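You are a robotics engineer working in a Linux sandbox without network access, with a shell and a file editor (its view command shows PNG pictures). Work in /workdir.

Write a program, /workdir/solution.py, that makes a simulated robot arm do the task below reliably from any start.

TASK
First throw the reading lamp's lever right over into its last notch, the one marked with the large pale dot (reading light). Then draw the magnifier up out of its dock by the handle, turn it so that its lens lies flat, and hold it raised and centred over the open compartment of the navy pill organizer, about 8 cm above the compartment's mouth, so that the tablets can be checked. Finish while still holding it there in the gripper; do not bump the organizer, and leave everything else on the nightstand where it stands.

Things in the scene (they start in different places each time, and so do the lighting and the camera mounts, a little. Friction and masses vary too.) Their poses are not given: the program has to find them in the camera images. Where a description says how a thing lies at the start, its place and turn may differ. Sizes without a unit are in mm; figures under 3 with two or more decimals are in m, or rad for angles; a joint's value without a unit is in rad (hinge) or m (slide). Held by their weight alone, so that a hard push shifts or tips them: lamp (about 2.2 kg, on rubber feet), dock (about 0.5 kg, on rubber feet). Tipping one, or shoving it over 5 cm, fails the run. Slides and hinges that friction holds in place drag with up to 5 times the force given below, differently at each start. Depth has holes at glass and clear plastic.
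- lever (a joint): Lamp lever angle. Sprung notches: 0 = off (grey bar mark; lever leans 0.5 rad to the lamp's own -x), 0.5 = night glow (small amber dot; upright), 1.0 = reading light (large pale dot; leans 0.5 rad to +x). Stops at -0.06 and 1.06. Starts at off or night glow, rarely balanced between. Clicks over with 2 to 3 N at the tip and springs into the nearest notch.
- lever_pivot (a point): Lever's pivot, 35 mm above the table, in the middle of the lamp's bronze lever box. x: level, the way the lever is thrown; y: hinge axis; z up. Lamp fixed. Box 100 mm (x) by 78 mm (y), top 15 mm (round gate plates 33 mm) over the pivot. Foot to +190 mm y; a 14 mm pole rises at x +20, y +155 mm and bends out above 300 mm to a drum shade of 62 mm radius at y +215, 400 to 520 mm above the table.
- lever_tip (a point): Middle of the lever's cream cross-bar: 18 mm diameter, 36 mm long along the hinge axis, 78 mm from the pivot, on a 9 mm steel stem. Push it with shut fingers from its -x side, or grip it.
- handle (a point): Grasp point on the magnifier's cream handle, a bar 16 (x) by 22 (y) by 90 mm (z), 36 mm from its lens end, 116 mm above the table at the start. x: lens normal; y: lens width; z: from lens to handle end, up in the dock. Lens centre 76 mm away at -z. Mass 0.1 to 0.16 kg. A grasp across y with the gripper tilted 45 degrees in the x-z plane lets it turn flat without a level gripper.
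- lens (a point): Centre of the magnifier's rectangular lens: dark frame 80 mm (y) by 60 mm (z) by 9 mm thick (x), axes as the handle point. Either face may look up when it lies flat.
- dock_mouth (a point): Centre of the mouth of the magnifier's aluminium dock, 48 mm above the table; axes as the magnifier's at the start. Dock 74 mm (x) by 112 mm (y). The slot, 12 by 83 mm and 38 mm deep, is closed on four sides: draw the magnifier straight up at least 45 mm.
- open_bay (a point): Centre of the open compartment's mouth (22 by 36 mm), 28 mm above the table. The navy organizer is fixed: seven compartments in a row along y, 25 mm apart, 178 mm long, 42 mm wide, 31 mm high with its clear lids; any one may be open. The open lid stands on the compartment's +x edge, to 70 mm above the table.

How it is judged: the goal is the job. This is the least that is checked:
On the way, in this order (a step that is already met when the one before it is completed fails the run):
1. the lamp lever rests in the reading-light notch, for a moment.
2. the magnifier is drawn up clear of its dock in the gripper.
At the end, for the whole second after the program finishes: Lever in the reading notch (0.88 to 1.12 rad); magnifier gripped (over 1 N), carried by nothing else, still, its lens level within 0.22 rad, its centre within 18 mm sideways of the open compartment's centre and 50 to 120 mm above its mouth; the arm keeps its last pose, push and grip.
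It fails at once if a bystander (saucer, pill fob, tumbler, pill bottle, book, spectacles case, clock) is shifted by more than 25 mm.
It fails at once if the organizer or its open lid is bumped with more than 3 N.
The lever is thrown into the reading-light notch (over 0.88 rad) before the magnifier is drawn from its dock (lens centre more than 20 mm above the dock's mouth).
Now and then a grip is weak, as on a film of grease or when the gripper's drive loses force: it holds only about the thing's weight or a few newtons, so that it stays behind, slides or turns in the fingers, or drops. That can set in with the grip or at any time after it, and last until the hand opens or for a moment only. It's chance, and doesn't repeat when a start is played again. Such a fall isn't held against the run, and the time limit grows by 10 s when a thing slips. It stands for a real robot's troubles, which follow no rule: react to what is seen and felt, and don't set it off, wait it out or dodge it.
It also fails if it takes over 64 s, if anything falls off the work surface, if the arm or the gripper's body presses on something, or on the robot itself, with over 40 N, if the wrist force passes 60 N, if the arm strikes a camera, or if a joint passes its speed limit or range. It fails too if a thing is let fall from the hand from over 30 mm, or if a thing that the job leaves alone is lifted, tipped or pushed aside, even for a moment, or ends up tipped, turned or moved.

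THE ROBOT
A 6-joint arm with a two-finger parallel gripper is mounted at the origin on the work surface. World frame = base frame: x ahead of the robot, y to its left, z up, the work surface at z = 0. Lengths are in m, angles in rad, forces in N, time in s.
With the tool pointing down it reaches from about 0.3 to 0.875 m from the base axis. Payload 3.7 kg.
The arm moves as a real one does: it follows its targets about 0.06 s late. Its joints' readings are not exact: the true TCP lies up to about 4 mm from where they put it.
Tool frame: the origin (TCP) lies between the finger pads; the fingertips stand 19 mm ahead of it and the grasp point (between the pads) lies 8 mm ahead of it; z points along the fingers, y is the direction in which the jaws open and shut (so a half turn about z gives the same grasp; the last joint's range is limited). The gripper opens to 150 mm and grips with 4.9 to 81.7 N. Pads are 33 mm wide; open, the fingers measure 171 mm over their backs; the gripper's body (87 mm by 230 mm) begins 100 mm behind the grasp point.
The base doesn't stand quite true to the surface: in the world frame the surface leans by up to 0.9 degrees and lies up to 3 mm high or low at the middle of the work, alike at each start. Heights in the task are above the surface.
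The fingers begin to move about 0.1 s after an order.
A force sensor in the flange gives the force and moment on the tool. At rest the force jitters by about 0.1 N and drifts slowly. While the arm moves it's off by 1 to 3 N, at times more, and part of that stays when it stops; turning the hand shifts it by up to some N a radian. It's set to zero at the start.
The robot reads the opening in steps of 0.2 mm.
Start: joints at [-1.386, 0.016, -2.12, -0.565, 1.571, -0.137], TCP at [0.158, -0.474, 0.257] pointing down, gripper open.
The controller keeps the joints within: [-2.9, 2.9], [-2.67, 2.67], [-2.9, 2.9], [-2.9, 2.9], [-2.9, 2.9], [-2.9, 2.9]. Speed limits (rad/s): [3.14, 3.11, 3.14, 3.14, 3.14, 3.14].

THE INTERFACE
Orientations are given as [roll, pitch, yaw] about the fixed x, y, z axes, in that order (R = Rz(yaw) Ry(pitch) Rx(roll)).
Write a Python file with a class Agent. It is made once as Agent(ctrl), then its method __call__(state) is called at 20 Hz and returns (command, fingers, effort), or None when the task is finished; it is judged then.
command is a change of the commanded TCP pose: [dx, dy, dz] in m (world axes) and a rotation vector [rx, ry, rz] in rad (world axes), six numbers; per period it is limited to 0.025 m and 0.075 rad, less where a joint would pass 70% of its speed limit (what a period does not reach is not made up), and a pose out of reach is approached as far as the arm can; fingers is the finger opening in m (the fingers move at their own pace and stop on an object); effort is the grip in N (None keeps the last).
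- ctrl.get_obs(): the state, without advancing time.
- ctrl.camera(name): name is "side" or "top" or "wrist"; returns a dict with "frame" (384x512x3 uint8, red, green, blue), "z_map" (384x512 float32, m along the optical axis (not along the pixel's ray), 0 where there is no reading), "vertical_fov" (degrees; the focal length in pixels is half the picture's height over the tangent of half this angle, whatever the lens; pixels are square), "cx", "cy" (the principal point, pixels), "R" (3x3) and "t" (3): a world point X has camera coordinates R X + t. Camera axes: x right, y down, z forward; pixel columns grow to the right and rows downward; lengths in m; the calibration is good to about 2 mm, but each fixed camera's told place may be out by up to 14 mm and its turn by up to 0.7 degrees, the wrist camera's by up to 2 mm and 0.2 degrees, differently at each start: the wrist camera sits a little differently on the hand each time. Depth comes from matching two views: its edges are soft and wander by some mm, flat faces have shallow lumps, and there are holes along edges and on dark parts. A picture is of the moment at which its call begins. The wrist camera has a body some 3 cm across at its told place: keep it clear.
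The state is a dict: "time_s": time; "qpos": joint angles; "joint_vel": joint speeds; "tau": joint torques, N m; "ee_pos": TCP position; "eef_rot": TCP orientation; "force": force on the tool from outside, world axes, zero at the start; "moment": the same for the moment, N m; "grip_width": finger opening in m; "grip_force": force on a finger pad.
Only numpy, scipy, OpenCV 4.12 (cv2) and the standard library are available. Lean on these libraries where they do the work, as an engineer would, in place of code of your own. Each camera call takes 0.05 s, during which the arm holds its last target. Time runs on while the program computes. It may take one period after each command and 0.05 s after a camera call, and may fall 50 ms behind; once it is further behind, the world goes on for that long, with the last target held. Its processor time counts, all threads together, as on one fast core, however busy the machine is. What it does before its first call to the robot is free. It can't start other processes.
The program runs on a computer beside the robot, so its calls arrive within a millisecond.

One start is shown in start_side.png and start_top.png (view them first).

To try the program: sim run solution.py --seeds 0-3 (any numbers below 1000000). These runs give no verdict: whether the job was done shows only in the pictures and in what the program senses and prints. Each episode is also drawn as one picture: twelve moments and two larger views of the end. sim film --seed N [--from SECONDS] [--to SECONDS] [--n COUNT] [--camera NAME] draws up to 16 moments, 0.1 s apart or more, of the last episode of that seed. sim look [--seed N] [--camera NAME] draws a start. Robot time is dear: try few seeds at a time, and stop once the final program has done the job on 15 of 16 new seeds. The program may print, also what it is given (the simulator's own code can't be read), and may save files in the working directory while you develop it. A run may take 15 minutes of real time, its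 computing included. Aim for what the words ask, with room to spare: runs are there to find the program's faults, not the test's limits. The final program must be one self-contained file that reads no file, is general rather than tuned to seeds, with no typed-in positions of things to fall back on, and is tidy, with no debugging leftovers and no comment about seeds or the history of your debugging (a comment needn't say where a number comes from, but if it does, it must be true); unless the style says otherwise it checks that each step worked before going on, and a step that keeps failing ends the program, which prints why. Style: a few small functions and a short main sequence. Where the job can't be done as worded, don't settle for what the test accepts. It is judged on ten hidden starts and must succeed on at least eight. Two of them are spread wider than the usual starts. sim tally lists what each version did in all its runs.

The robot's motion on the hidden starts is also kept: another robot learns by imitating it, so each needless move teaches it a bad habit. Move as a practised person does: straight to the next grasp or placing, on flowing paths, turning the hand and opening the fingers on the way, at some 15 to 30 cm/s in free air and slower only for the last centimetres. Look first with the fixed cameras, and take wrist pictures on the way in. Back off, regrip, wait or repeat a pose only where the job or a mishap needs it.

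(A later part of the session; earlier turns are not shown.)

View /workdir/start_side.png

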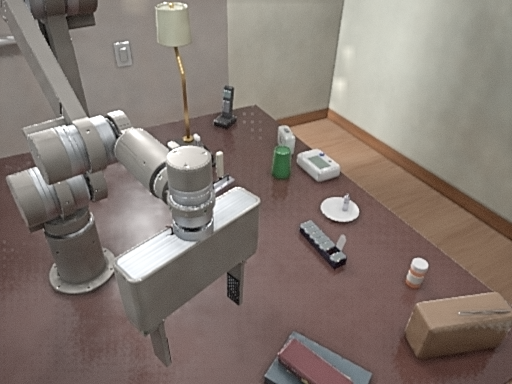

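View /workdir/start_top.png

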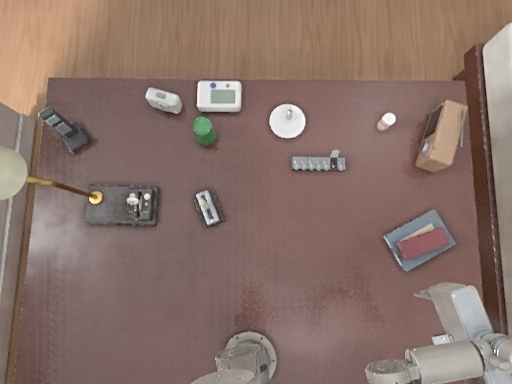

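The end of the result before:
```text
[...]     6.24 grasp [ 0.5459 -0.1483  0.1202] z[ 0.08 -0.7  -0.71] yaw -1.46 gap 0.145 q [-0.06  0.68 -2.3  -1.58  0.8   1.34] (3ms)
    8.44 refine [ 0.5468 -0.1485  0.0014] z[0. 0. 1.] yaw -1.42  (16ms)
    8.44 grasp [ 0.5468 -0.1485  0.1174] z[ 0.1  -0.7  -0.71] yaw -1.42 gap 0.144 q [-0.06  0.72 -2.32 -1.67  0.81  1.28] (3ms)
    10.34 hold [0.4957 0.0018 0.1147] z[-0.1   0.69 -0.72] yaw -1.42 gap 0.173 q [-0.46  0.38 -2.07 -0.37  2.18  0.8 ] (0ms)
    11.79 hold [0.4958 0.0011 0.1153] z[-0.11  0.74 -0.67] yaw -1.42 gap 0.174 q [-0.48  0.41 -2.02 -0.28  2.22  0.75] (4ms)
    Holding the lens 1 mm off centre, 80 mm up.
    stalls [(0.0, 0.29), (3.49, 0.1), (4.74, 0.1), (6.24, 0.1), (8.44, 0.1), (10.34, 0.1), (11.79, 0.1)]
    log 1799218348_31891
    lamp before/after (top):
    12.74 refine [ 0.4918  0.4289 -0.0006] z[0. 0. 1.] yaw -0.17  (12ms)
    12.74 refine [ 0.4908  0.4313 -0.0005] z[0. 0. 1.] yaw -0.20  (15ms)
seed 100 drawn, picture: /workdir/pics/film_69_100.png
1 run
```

```bash
cd /workdir && awk 'length>120' solution.py; md5sum solution.py; sim run solution.py --seeds 208-215 2>&1 | cut -c1-220
```

```text
6a1a7e3dd063620206f6438347c4363c  solution.py
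seed 208: ran (14.29 s, 0.44 s of it while the program computed)
  peaks (forces smoothed over 0.04 s; joint_speed as a share of its limit): {'wrist_N': 4.78, 'joint_speed': 0.35}
  printed:
    The lever stands at 0.98 rad.
    Holding the lens 1 mm off centre, 80 mm up.
seed 209: ran (13.58 s, 0.33 s of it while the program computed)
  peaks (forces smoothed over 0.04 s; joint_speed as a share of its limit): {'wrist_N': 10.54, 'joint_speed': 0.35}
  printed:
    The lever stands at 0.99 rad.
    Holding the lens 1 mm off centre, 79 mm up.
seed 210: ran (13.57 s, 0.38 s of it while the program computed)
  peaks (forces smoothed over 0.04 s; joint_speed as a share of its limit): {'wrist_N': 12.86, 'joint_speed': 0.35}
  printed:
    The lever stands at 0.96 rad.
    Holding the lens 1 mm off centre, 80 mm up.
seed 211: ran (13.56 s, 0.36 s of it while the program computed)
  peaks (forces smoothed over 0.04 s; joint_speed as a share of its limit): {'wrist_N': 11.13, 'joint_speed': 0.5}
  printed:
    The lever stands at 1.00 rad.
    Holding the lens 1 mm off centre, 80 mm up.
seed 212: ran (12.84 s, 0.19 s of it while the program computed)
  peaks (forces smoothed over 0.04 s; joint_speed as a share of its limit): {'wrist_N': 4.45, 'joint_speed': 0.45}
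  printed:
    The lever stands at 1.01 rad.
    Holding the lens 0 mm off centre, 79 mm up.
seed 213: ran (14.38 s, 0.23 s of it while the program computed)
  peaks (forces smoothed over 0.04 s; joint_speed as a share of its limit): {'wrist_N': 14.05, 'joint_speed': 0.54}
  printed:
    The lever stands at 0.97 rad.
    Holding the lens 0 mm off centre, 80 mm up.
seed 214: ran (12.29 s, 0.19 s of it while the program computed)
  peaks (forces smoothed over 0.04 s; joint_speed as a share of its limit): {'wrist_N': 5.07, 'joint_speed': 0.4}
  printed:
    The lever stands at 0.98 rad.
    Holding the lens 1 mm off centre, 79 mm up.
seed 215: ran (14.07 s, 0.17 s of it while the program computed)
  peaks (forces smoothed over 0.04 s; joint_speed as a share of its limit): {'wrist_N': 5.42, 'joint_speed': 0.55}
  printed:
    The lever stands at 0.98 rad.
    Holding the lens 1 mm off centre, 80 mm up.
seed 208 drawn, picture: /workdir/pics/film_77_208.png
seed 209 drawn, picture: /workdir/pics/film_77_209.png
seed 210 drawn, picture: /workdir/pics/film_77_210.png
seed 211 drawn, picture: /workdir/pics/film_77_211.png
seed 212 drawn, picture: /workdir/pics/film_77_212.png
seed 213 drawn, picture: /workdir/pics/film_77_213.png
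seed 214 drawn, picture: /workdir/pics/film_77_214.png
seed 215 drawn, picture: /workdir/pics/film_77_215.png
8 run
```

```bash
cd /workdir && sim run solution.py --seeds 216-223 2>&1 | cut -c1-220; sim tally | tail -4
```

View /workdir/pics/film_77_213.png

```text
seed 216: ran (12.52 s, 0.22 s of it while the program computed)
  peaks (forces smoothed over 0.04 s; joint_speed as a share of its limit): {'wrist_N': 4.96, 'joint_speed': 0.39}
  printed:
    The lever stands at 0.98 rad.
    Holding the lens 1 mm off centre, 79 mm up.
seed 217: ran (12.62 s, 0.23 s of it while the program computed)
  peaks (forces smoothed over 0.04 s; joint_speed as a share of its limit): {'wrist_N': 11.66, 'joint_speed': 0.4}
  printed:
    The lever stands at 0.98 rad.
    Holding the lens 1 mm off centre, 80 mm up.
seed 218: ran (14.12 s, 0.23 s of it while the program computed)
  peaks (forces smoothed over 0.04 s; joint_speed as a share of its limit): {'wrist_N': 10.14, 'joint_speed': 0.49}
  printed:
    The lever stands at 0.95 rad.
    Holding the lens 0 mm off centre, 80 mm up.
seed 219: ran (13.62 s, 0.22 s of it while the program computed)
  peaks (forces smoothed over 0.04 s; joint_speed as a share of its limit): {'wrist_N': 11.1, 'joint_speed': 0.35}
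  printed:
    The lever stands at 0.97 rad.
    Holding the lens 1 mm off centre, 79 mm up.
seed 220: ran (13.04 s, 0.19 s of it while the program computed)
  peaks (forces smoothed over 0.04 s; joint_speed as a share of its limit): {'wrist_N': 19.2, 'joint_speed': 0.49}
  printed:
    The lever stands at 1.00 rad.
    Holding the lens 1 mm off centre, 81 mm up.
seed 221: ran (12.49 s, 0.19 s of it while the program computed)
  peaks (forces smoothed over 0.04 s; joint_speed as a share of its limit): {'wrist_N': 3.5, 'joint_speed': 0.35}
  printed:
    The lever stands at 1.01 rad.
    Holding the lens 1 mm off centre, 80 mm up.
seed 222: ran (12.74 s, 0.19 s of it while the program computed)
  peaks (forces smoothed over 0.04 s; joint_speed as a share of its limit): {'wrist_N': 4.22, 'joint_speed': 0.35}
  printed:
    The lever stands at 0.97 rad.
    Holding the lens 1 mm off centre, 80 mm up.
seed 223: ran (14.64 s, 0.19 s of it while the program computed)
  peaks (forces smoothed over 0.04 s; joint_speed as a share of its limit): {'wrist_N': 5.15, 'joint_speed': 0.51}
  printed:
    The lever stands at 0.97 rad.
    Holding the lens 0 mm off centre, 79 mm up.
seed 216 drawn, picture: /workdir/pics/film_85_216.png
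seed 217 drawn, picture: /workdir/pics/film_85_217.png
seed 218 drawn, picture: /workdir/pics/film_85_218.png
seed 219 drawn, picture: /workdir/pics/film_85_219.png
seed 220 drawn, picture: /workdir/pics/film_85_220.png
seed 221 drawn, picture: /workdir/pics/film_85_221.png
seed 222 drawn, picture: /workdir/pics/film_85_222.png
seed 223 drawn, picture: /workdir/pics/film_85_223.png
8 run
version 18, lev.py: 2 runs, on seeds 10,200; peak wrist force 13 N, highest fall 0 mm, largest shift of a thing to be left alone 0 mm
version 19, dev.py: 3 runs, on seeds 10,100,200; peak wrist force 15 N, highest fall 0 mm, largest shift of a thing to be left alone 0 mm
version 20, inj_jam.py: 1 runs, on seeds 10; peak wrist force 11 N, highest fall 0 mm, largest shift of a thing to be left alone 0 mm
version 21, solution.py as it stands: 16 runs, on seeds 208-223; peak wrist force 19 N, highest fall 0 mm, largest shift of a thing to be left alone 0 mm
```

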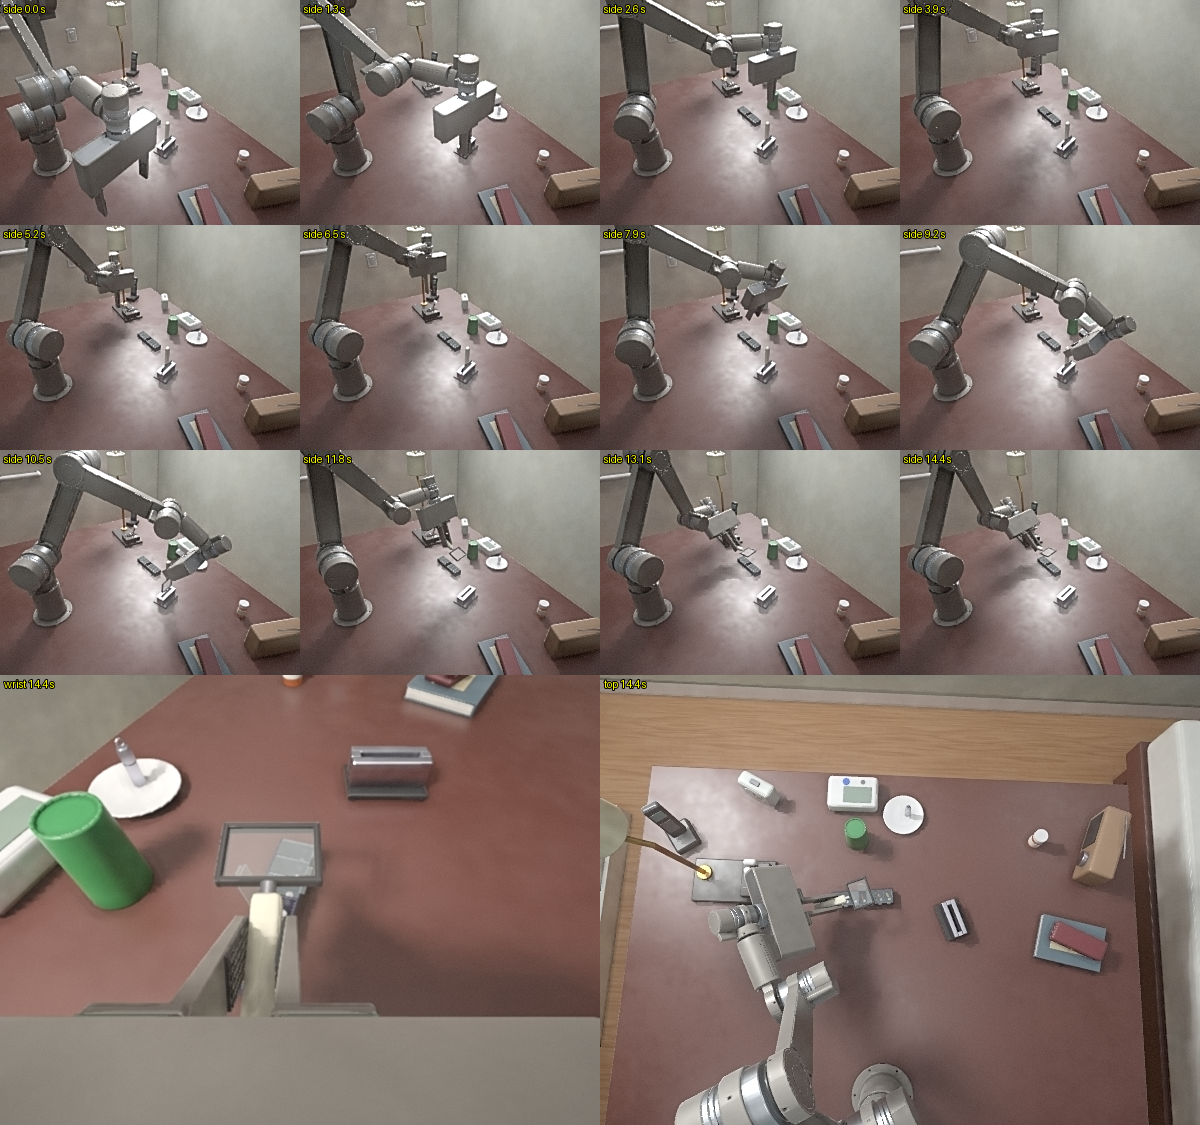

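```bash
cd /workdir && sim film --seed 220 --from 3.8 --to 6.8 --n 12 --camera wrist; sed -n 300,362p solution.py
```

View /workdir/pics/film_85_220.png

```text
picture: /workdir/pics/part_7_220.png
    return found


# ---------------------------------------------------------------- choosing poses

def arm_at(hand):
    """The joint values for a hand pose, and spheres round the hand and the wrist's links."""
    upper, fore, link, offset, shoulder = 0.4156, 0.3268, 0.2126, 0.0682, 0.2746
    wrist, (x, y, z) = apply(hand, WRIST), hand[:3, :3].T
    q1 = np.arctan2(wrist[1], wrist[0]) - np.arcsin(min(offset / norm(wrist[:2]), 1))
    ahead, left = np.array([[np.cos(q1), np.sin(q1), 0], [-np.sin(q1), np.cos(q1), 0]])
    pitch = np.arctan2(-z[2], z @ ahead)
    along = np.sin(pitch) * ahead + np.cos(pitch) * UP
    joint4 = wrist - link * along
    out, up = joint4 @ ahead, joint4[2] - shoulder
    q3 = -np.arccos(np.clip((out ** 2 + up ** 2 - upper ** 2 - fore ** 2) / (2 * upper * fore), -1, 1))
    q2 = np.arctan2(out, up) + np.arctan2(fore * np.sin(q3), upper + fore * np.cos(q3))
    joints = np.array([q1, q2, q3, pitch - q2 + q3, np.arccos(-z @ left), np.arctan2(-along @ y, along @ x)])
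    links = np.c_[[(wrist + joint4) / 2, joint4, joint4 - 0.08 * left], np.full(3, 0.055)]
    return joints, np.vstack([placed(hand, HAND_BODY), links])


class Scene:
    """What stands on the table. `shift` is what the wrist camera shows must be added to the top camera's places."""

    def __init__(self, view):
        self.lamp, self.organizer = find_roughly(view, "lamp", [LAMP]), find_roughly(view, "organizer", ORGANIZERS)
        self.dock = refine(view, DOCK, find_roughly(view, "dock", [DOCK]), least_share=0.3)
        if self.dock is None:
            raise Failure("the top camera does not show the dock")
        self.top_bay, self.shift = find_bay(view, self.organizer), np.zeros(3)
        self.bay = self.slope = None
        height, to_dock = view.height(view.points), norm((view.points - self.dock[:3, 3])[:, :2], axis=1)
        things = view.points[(height > 0.012) & (height < TALLEST) & ((height < 0.052) | (to_dock > 0.06))]
        self.things = cKDTree(np.vstack([things, view.lids[norm(view.lids - self.organizer[:3, 3], axis=1) < 0.11]]))

    def place_bay(self, view):
        """Place the open compartment by a wrist picture, and with it the table and the top camera's error."""
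        self.bay, self.slope = find_bay(view, self.organizer), view.plane[:2]
        if self.bay is not None and self.top_bay is not None and norm((self.bay - self.top_bay)[:3, 3]) < 0.04:
            self.shift = (self.bay - self.top_bay)[:3, 3]
            self.lamp, self.dock = pose(self.shift) @ self.lamp, pose(self.shift) @ self.dock

    def docked(self):
        """The magnifier's pose when it stands in the dock."""
        return self.dock @ pose(HANDLE_HEIGHT * UP)

    def table(self, xy):
        return self.bay[2, 3] - BAY_HEIGHT + self.slope @ (xy - self.bay[:2, 3])

    def gap(self, spheres):
        """The least room between some spheres and the things on the table."""
        known = np.vstack([placed(self.lamp, LAMP_TOP), placed(self.bay, OPEN_LID), ROBOT_BASE])
        to_known = norm(spheres[:, None, :3] - known[:, :3], axis=2) - known[:, 3]
        to_seen = self.things.query(spheres[:, :3] - self.shift, distance_upper_bound=0.1)[0]
        return (np.minimum(to_known.min(1), to_seen) - spheres[:, 3]).min()

    def choose(self, start, options, small_parts):
        """Of (effort, hand pose) options, the one of least effort once tight room and joint limits are counted in.

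        `small_parts` are spheres in the hand's frame that may come closer to things than the arm may."""
        least, best, now = np.inf, None, arm_at(start)[0]
        for effort, hand in sorted(options, key=lambda option: option[0]):
```

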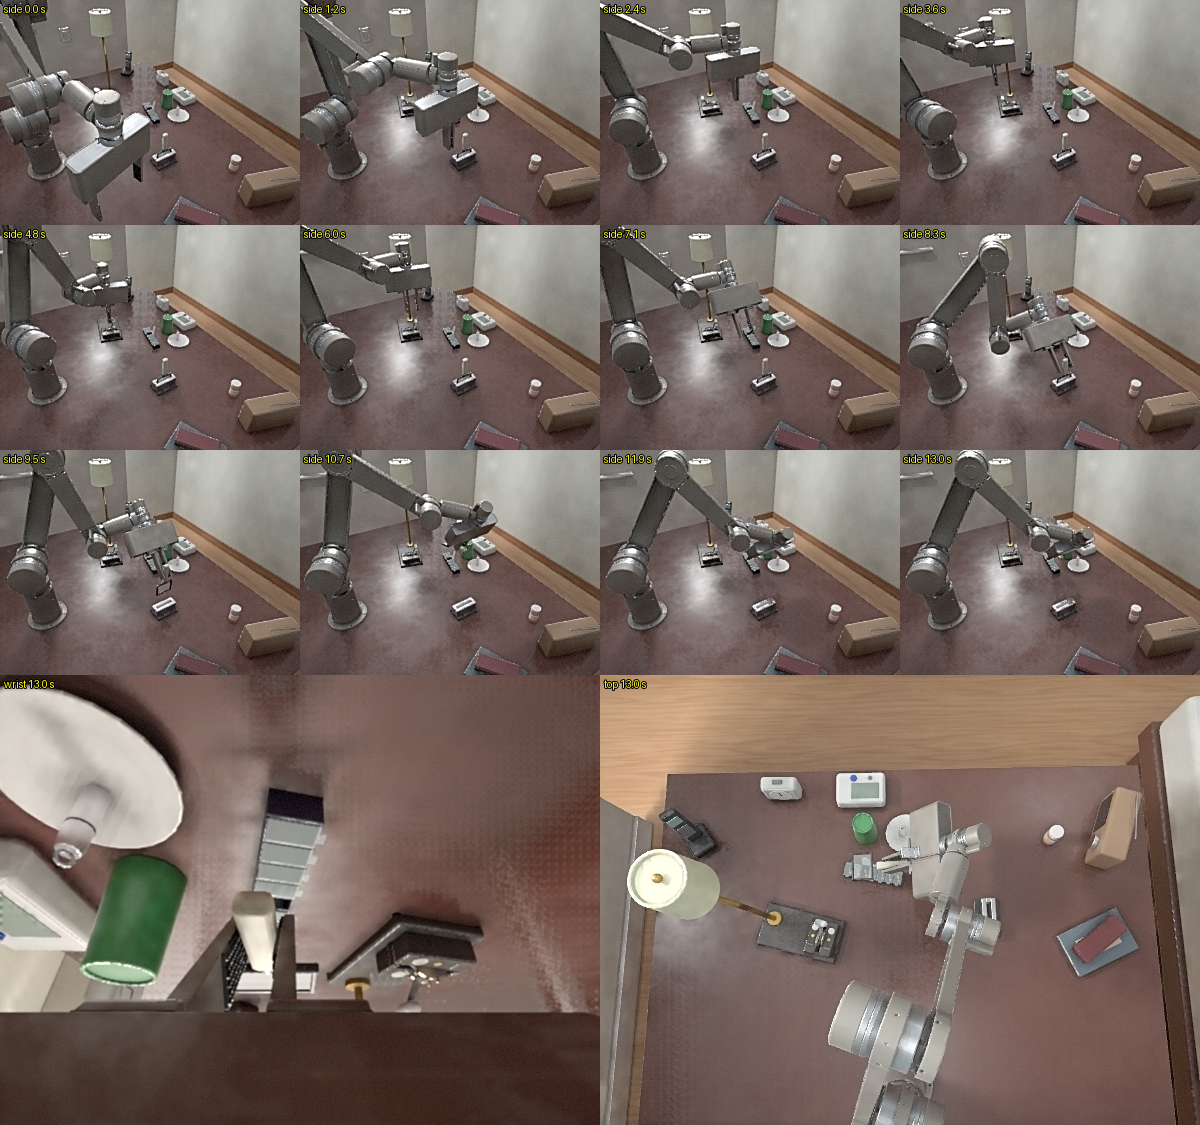

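```bash
cd /workdir && sim film --seed 220 --from 3.0 --to 8.0 --n 4 --camera top; python - <<'E'
import cv2,glob,numpy as np
fs=[glob.glob(f'pics/film_*_{s}.png')[-1] for s in range(208,224)]
t=[cv2.resize(cv2.imread(f)[675:,600:][30:330,0:480],(400,250)) for f in fs]
cv2.imwrite('v.png',np.vstack([np.hstack(t[i:i+4]) for i in range(0,16,4)]))
E
```

View /workdir/pics/part_7_220.png

View /workdir/v.png

```text
picture: /workdir/pics/part_8_220.png
```

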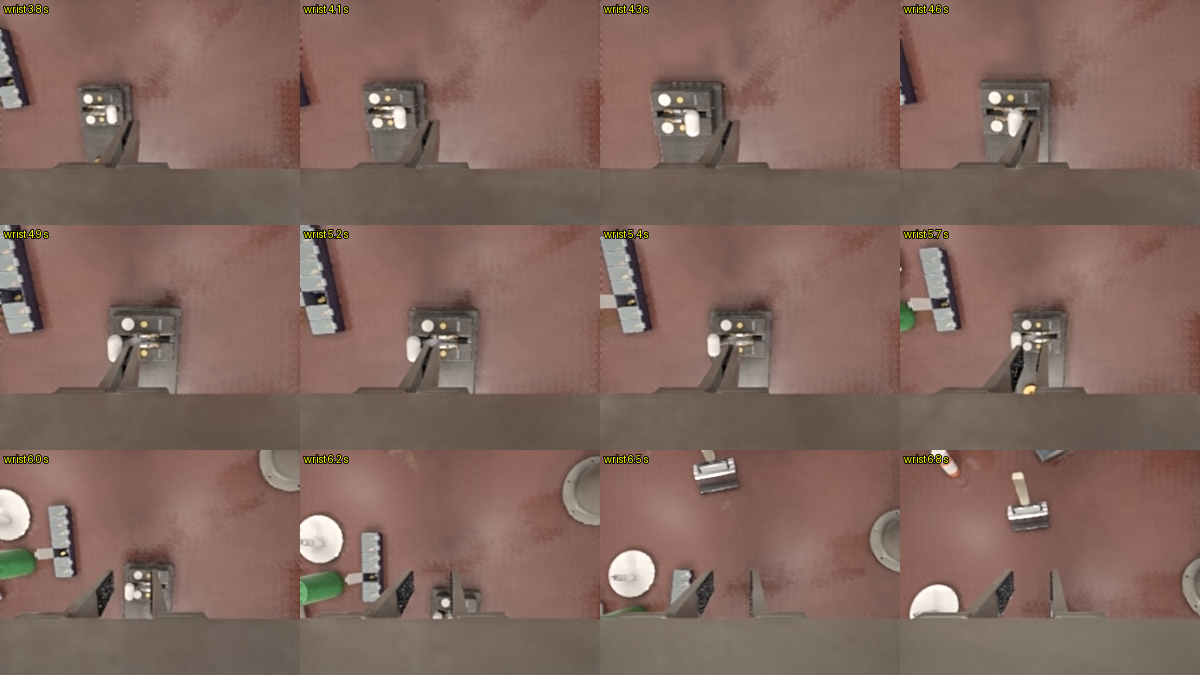

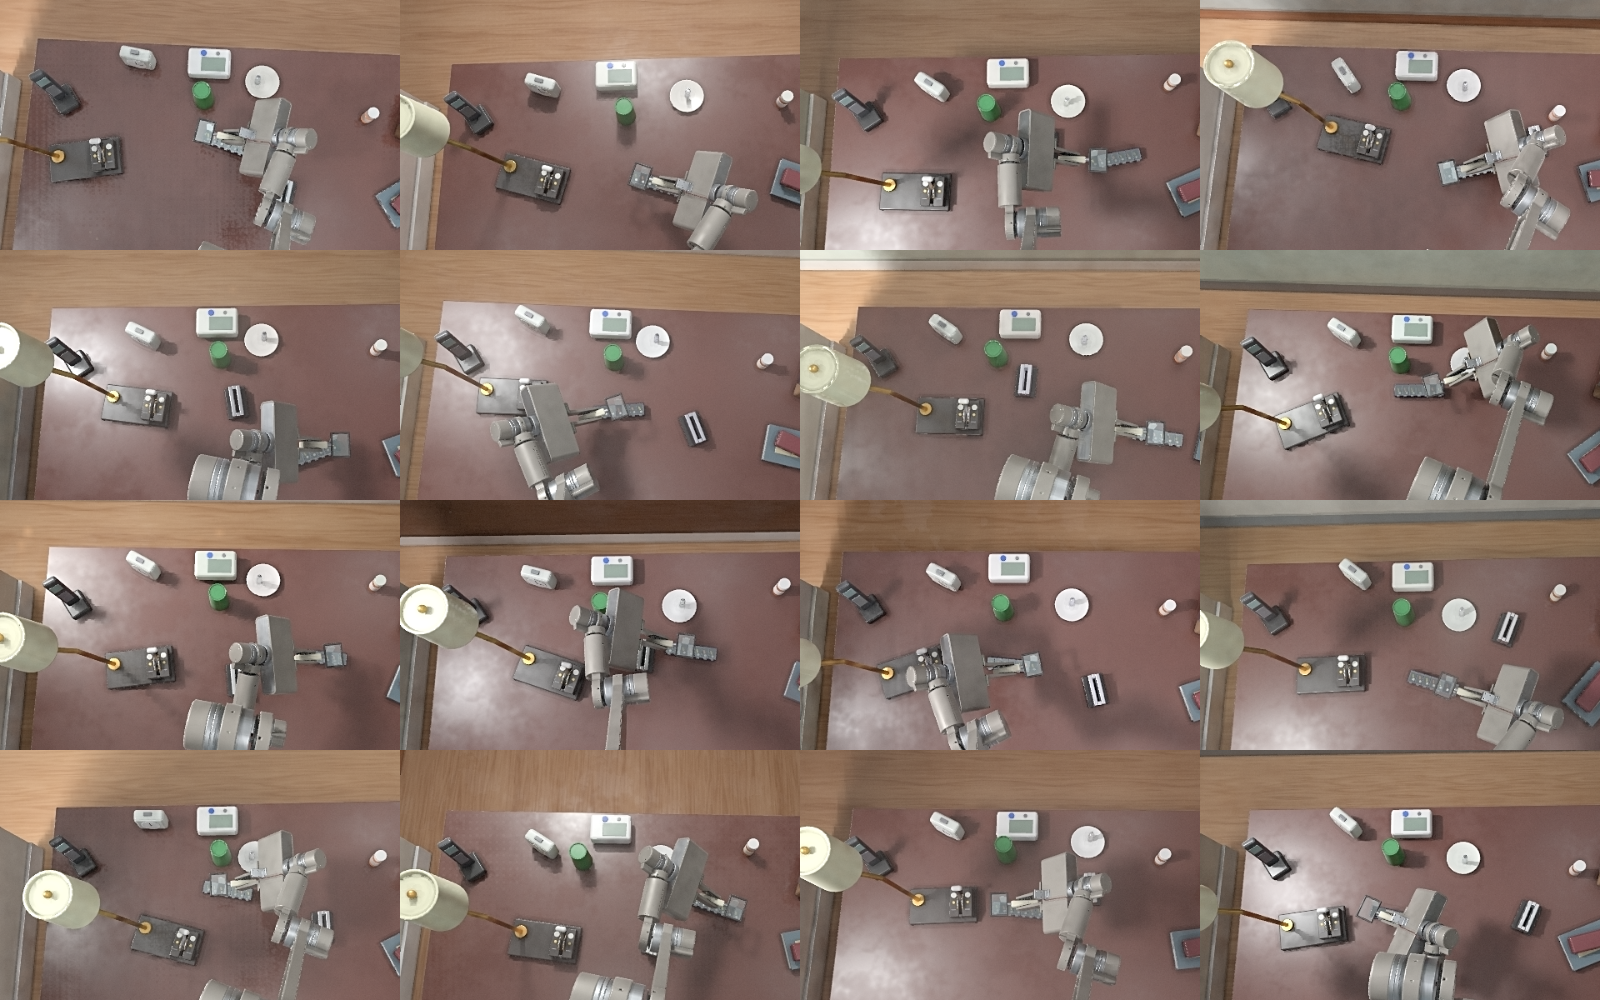

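View /workdir/pics/part_8_220.png

```bash
cd /workdir && md5sum solution.py; grep -nE "seed|open\(|pickle|debug|TODO" solution.py; python -m pyflakes solution.py 2>&1 | head -3; wc -l solution.py
```

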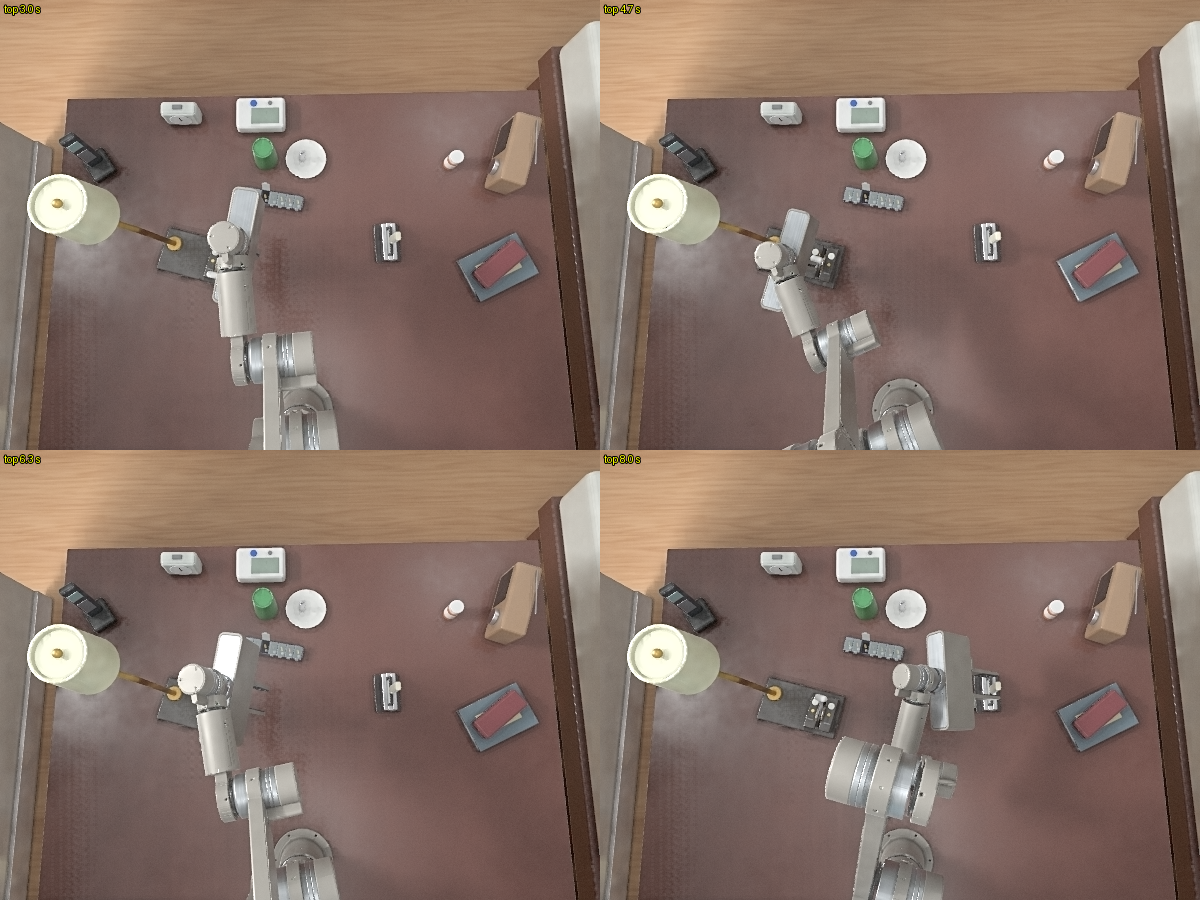

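```text
6a1a7e3dd063620206f6438347c4363c  solution.py
689 solution.py
```

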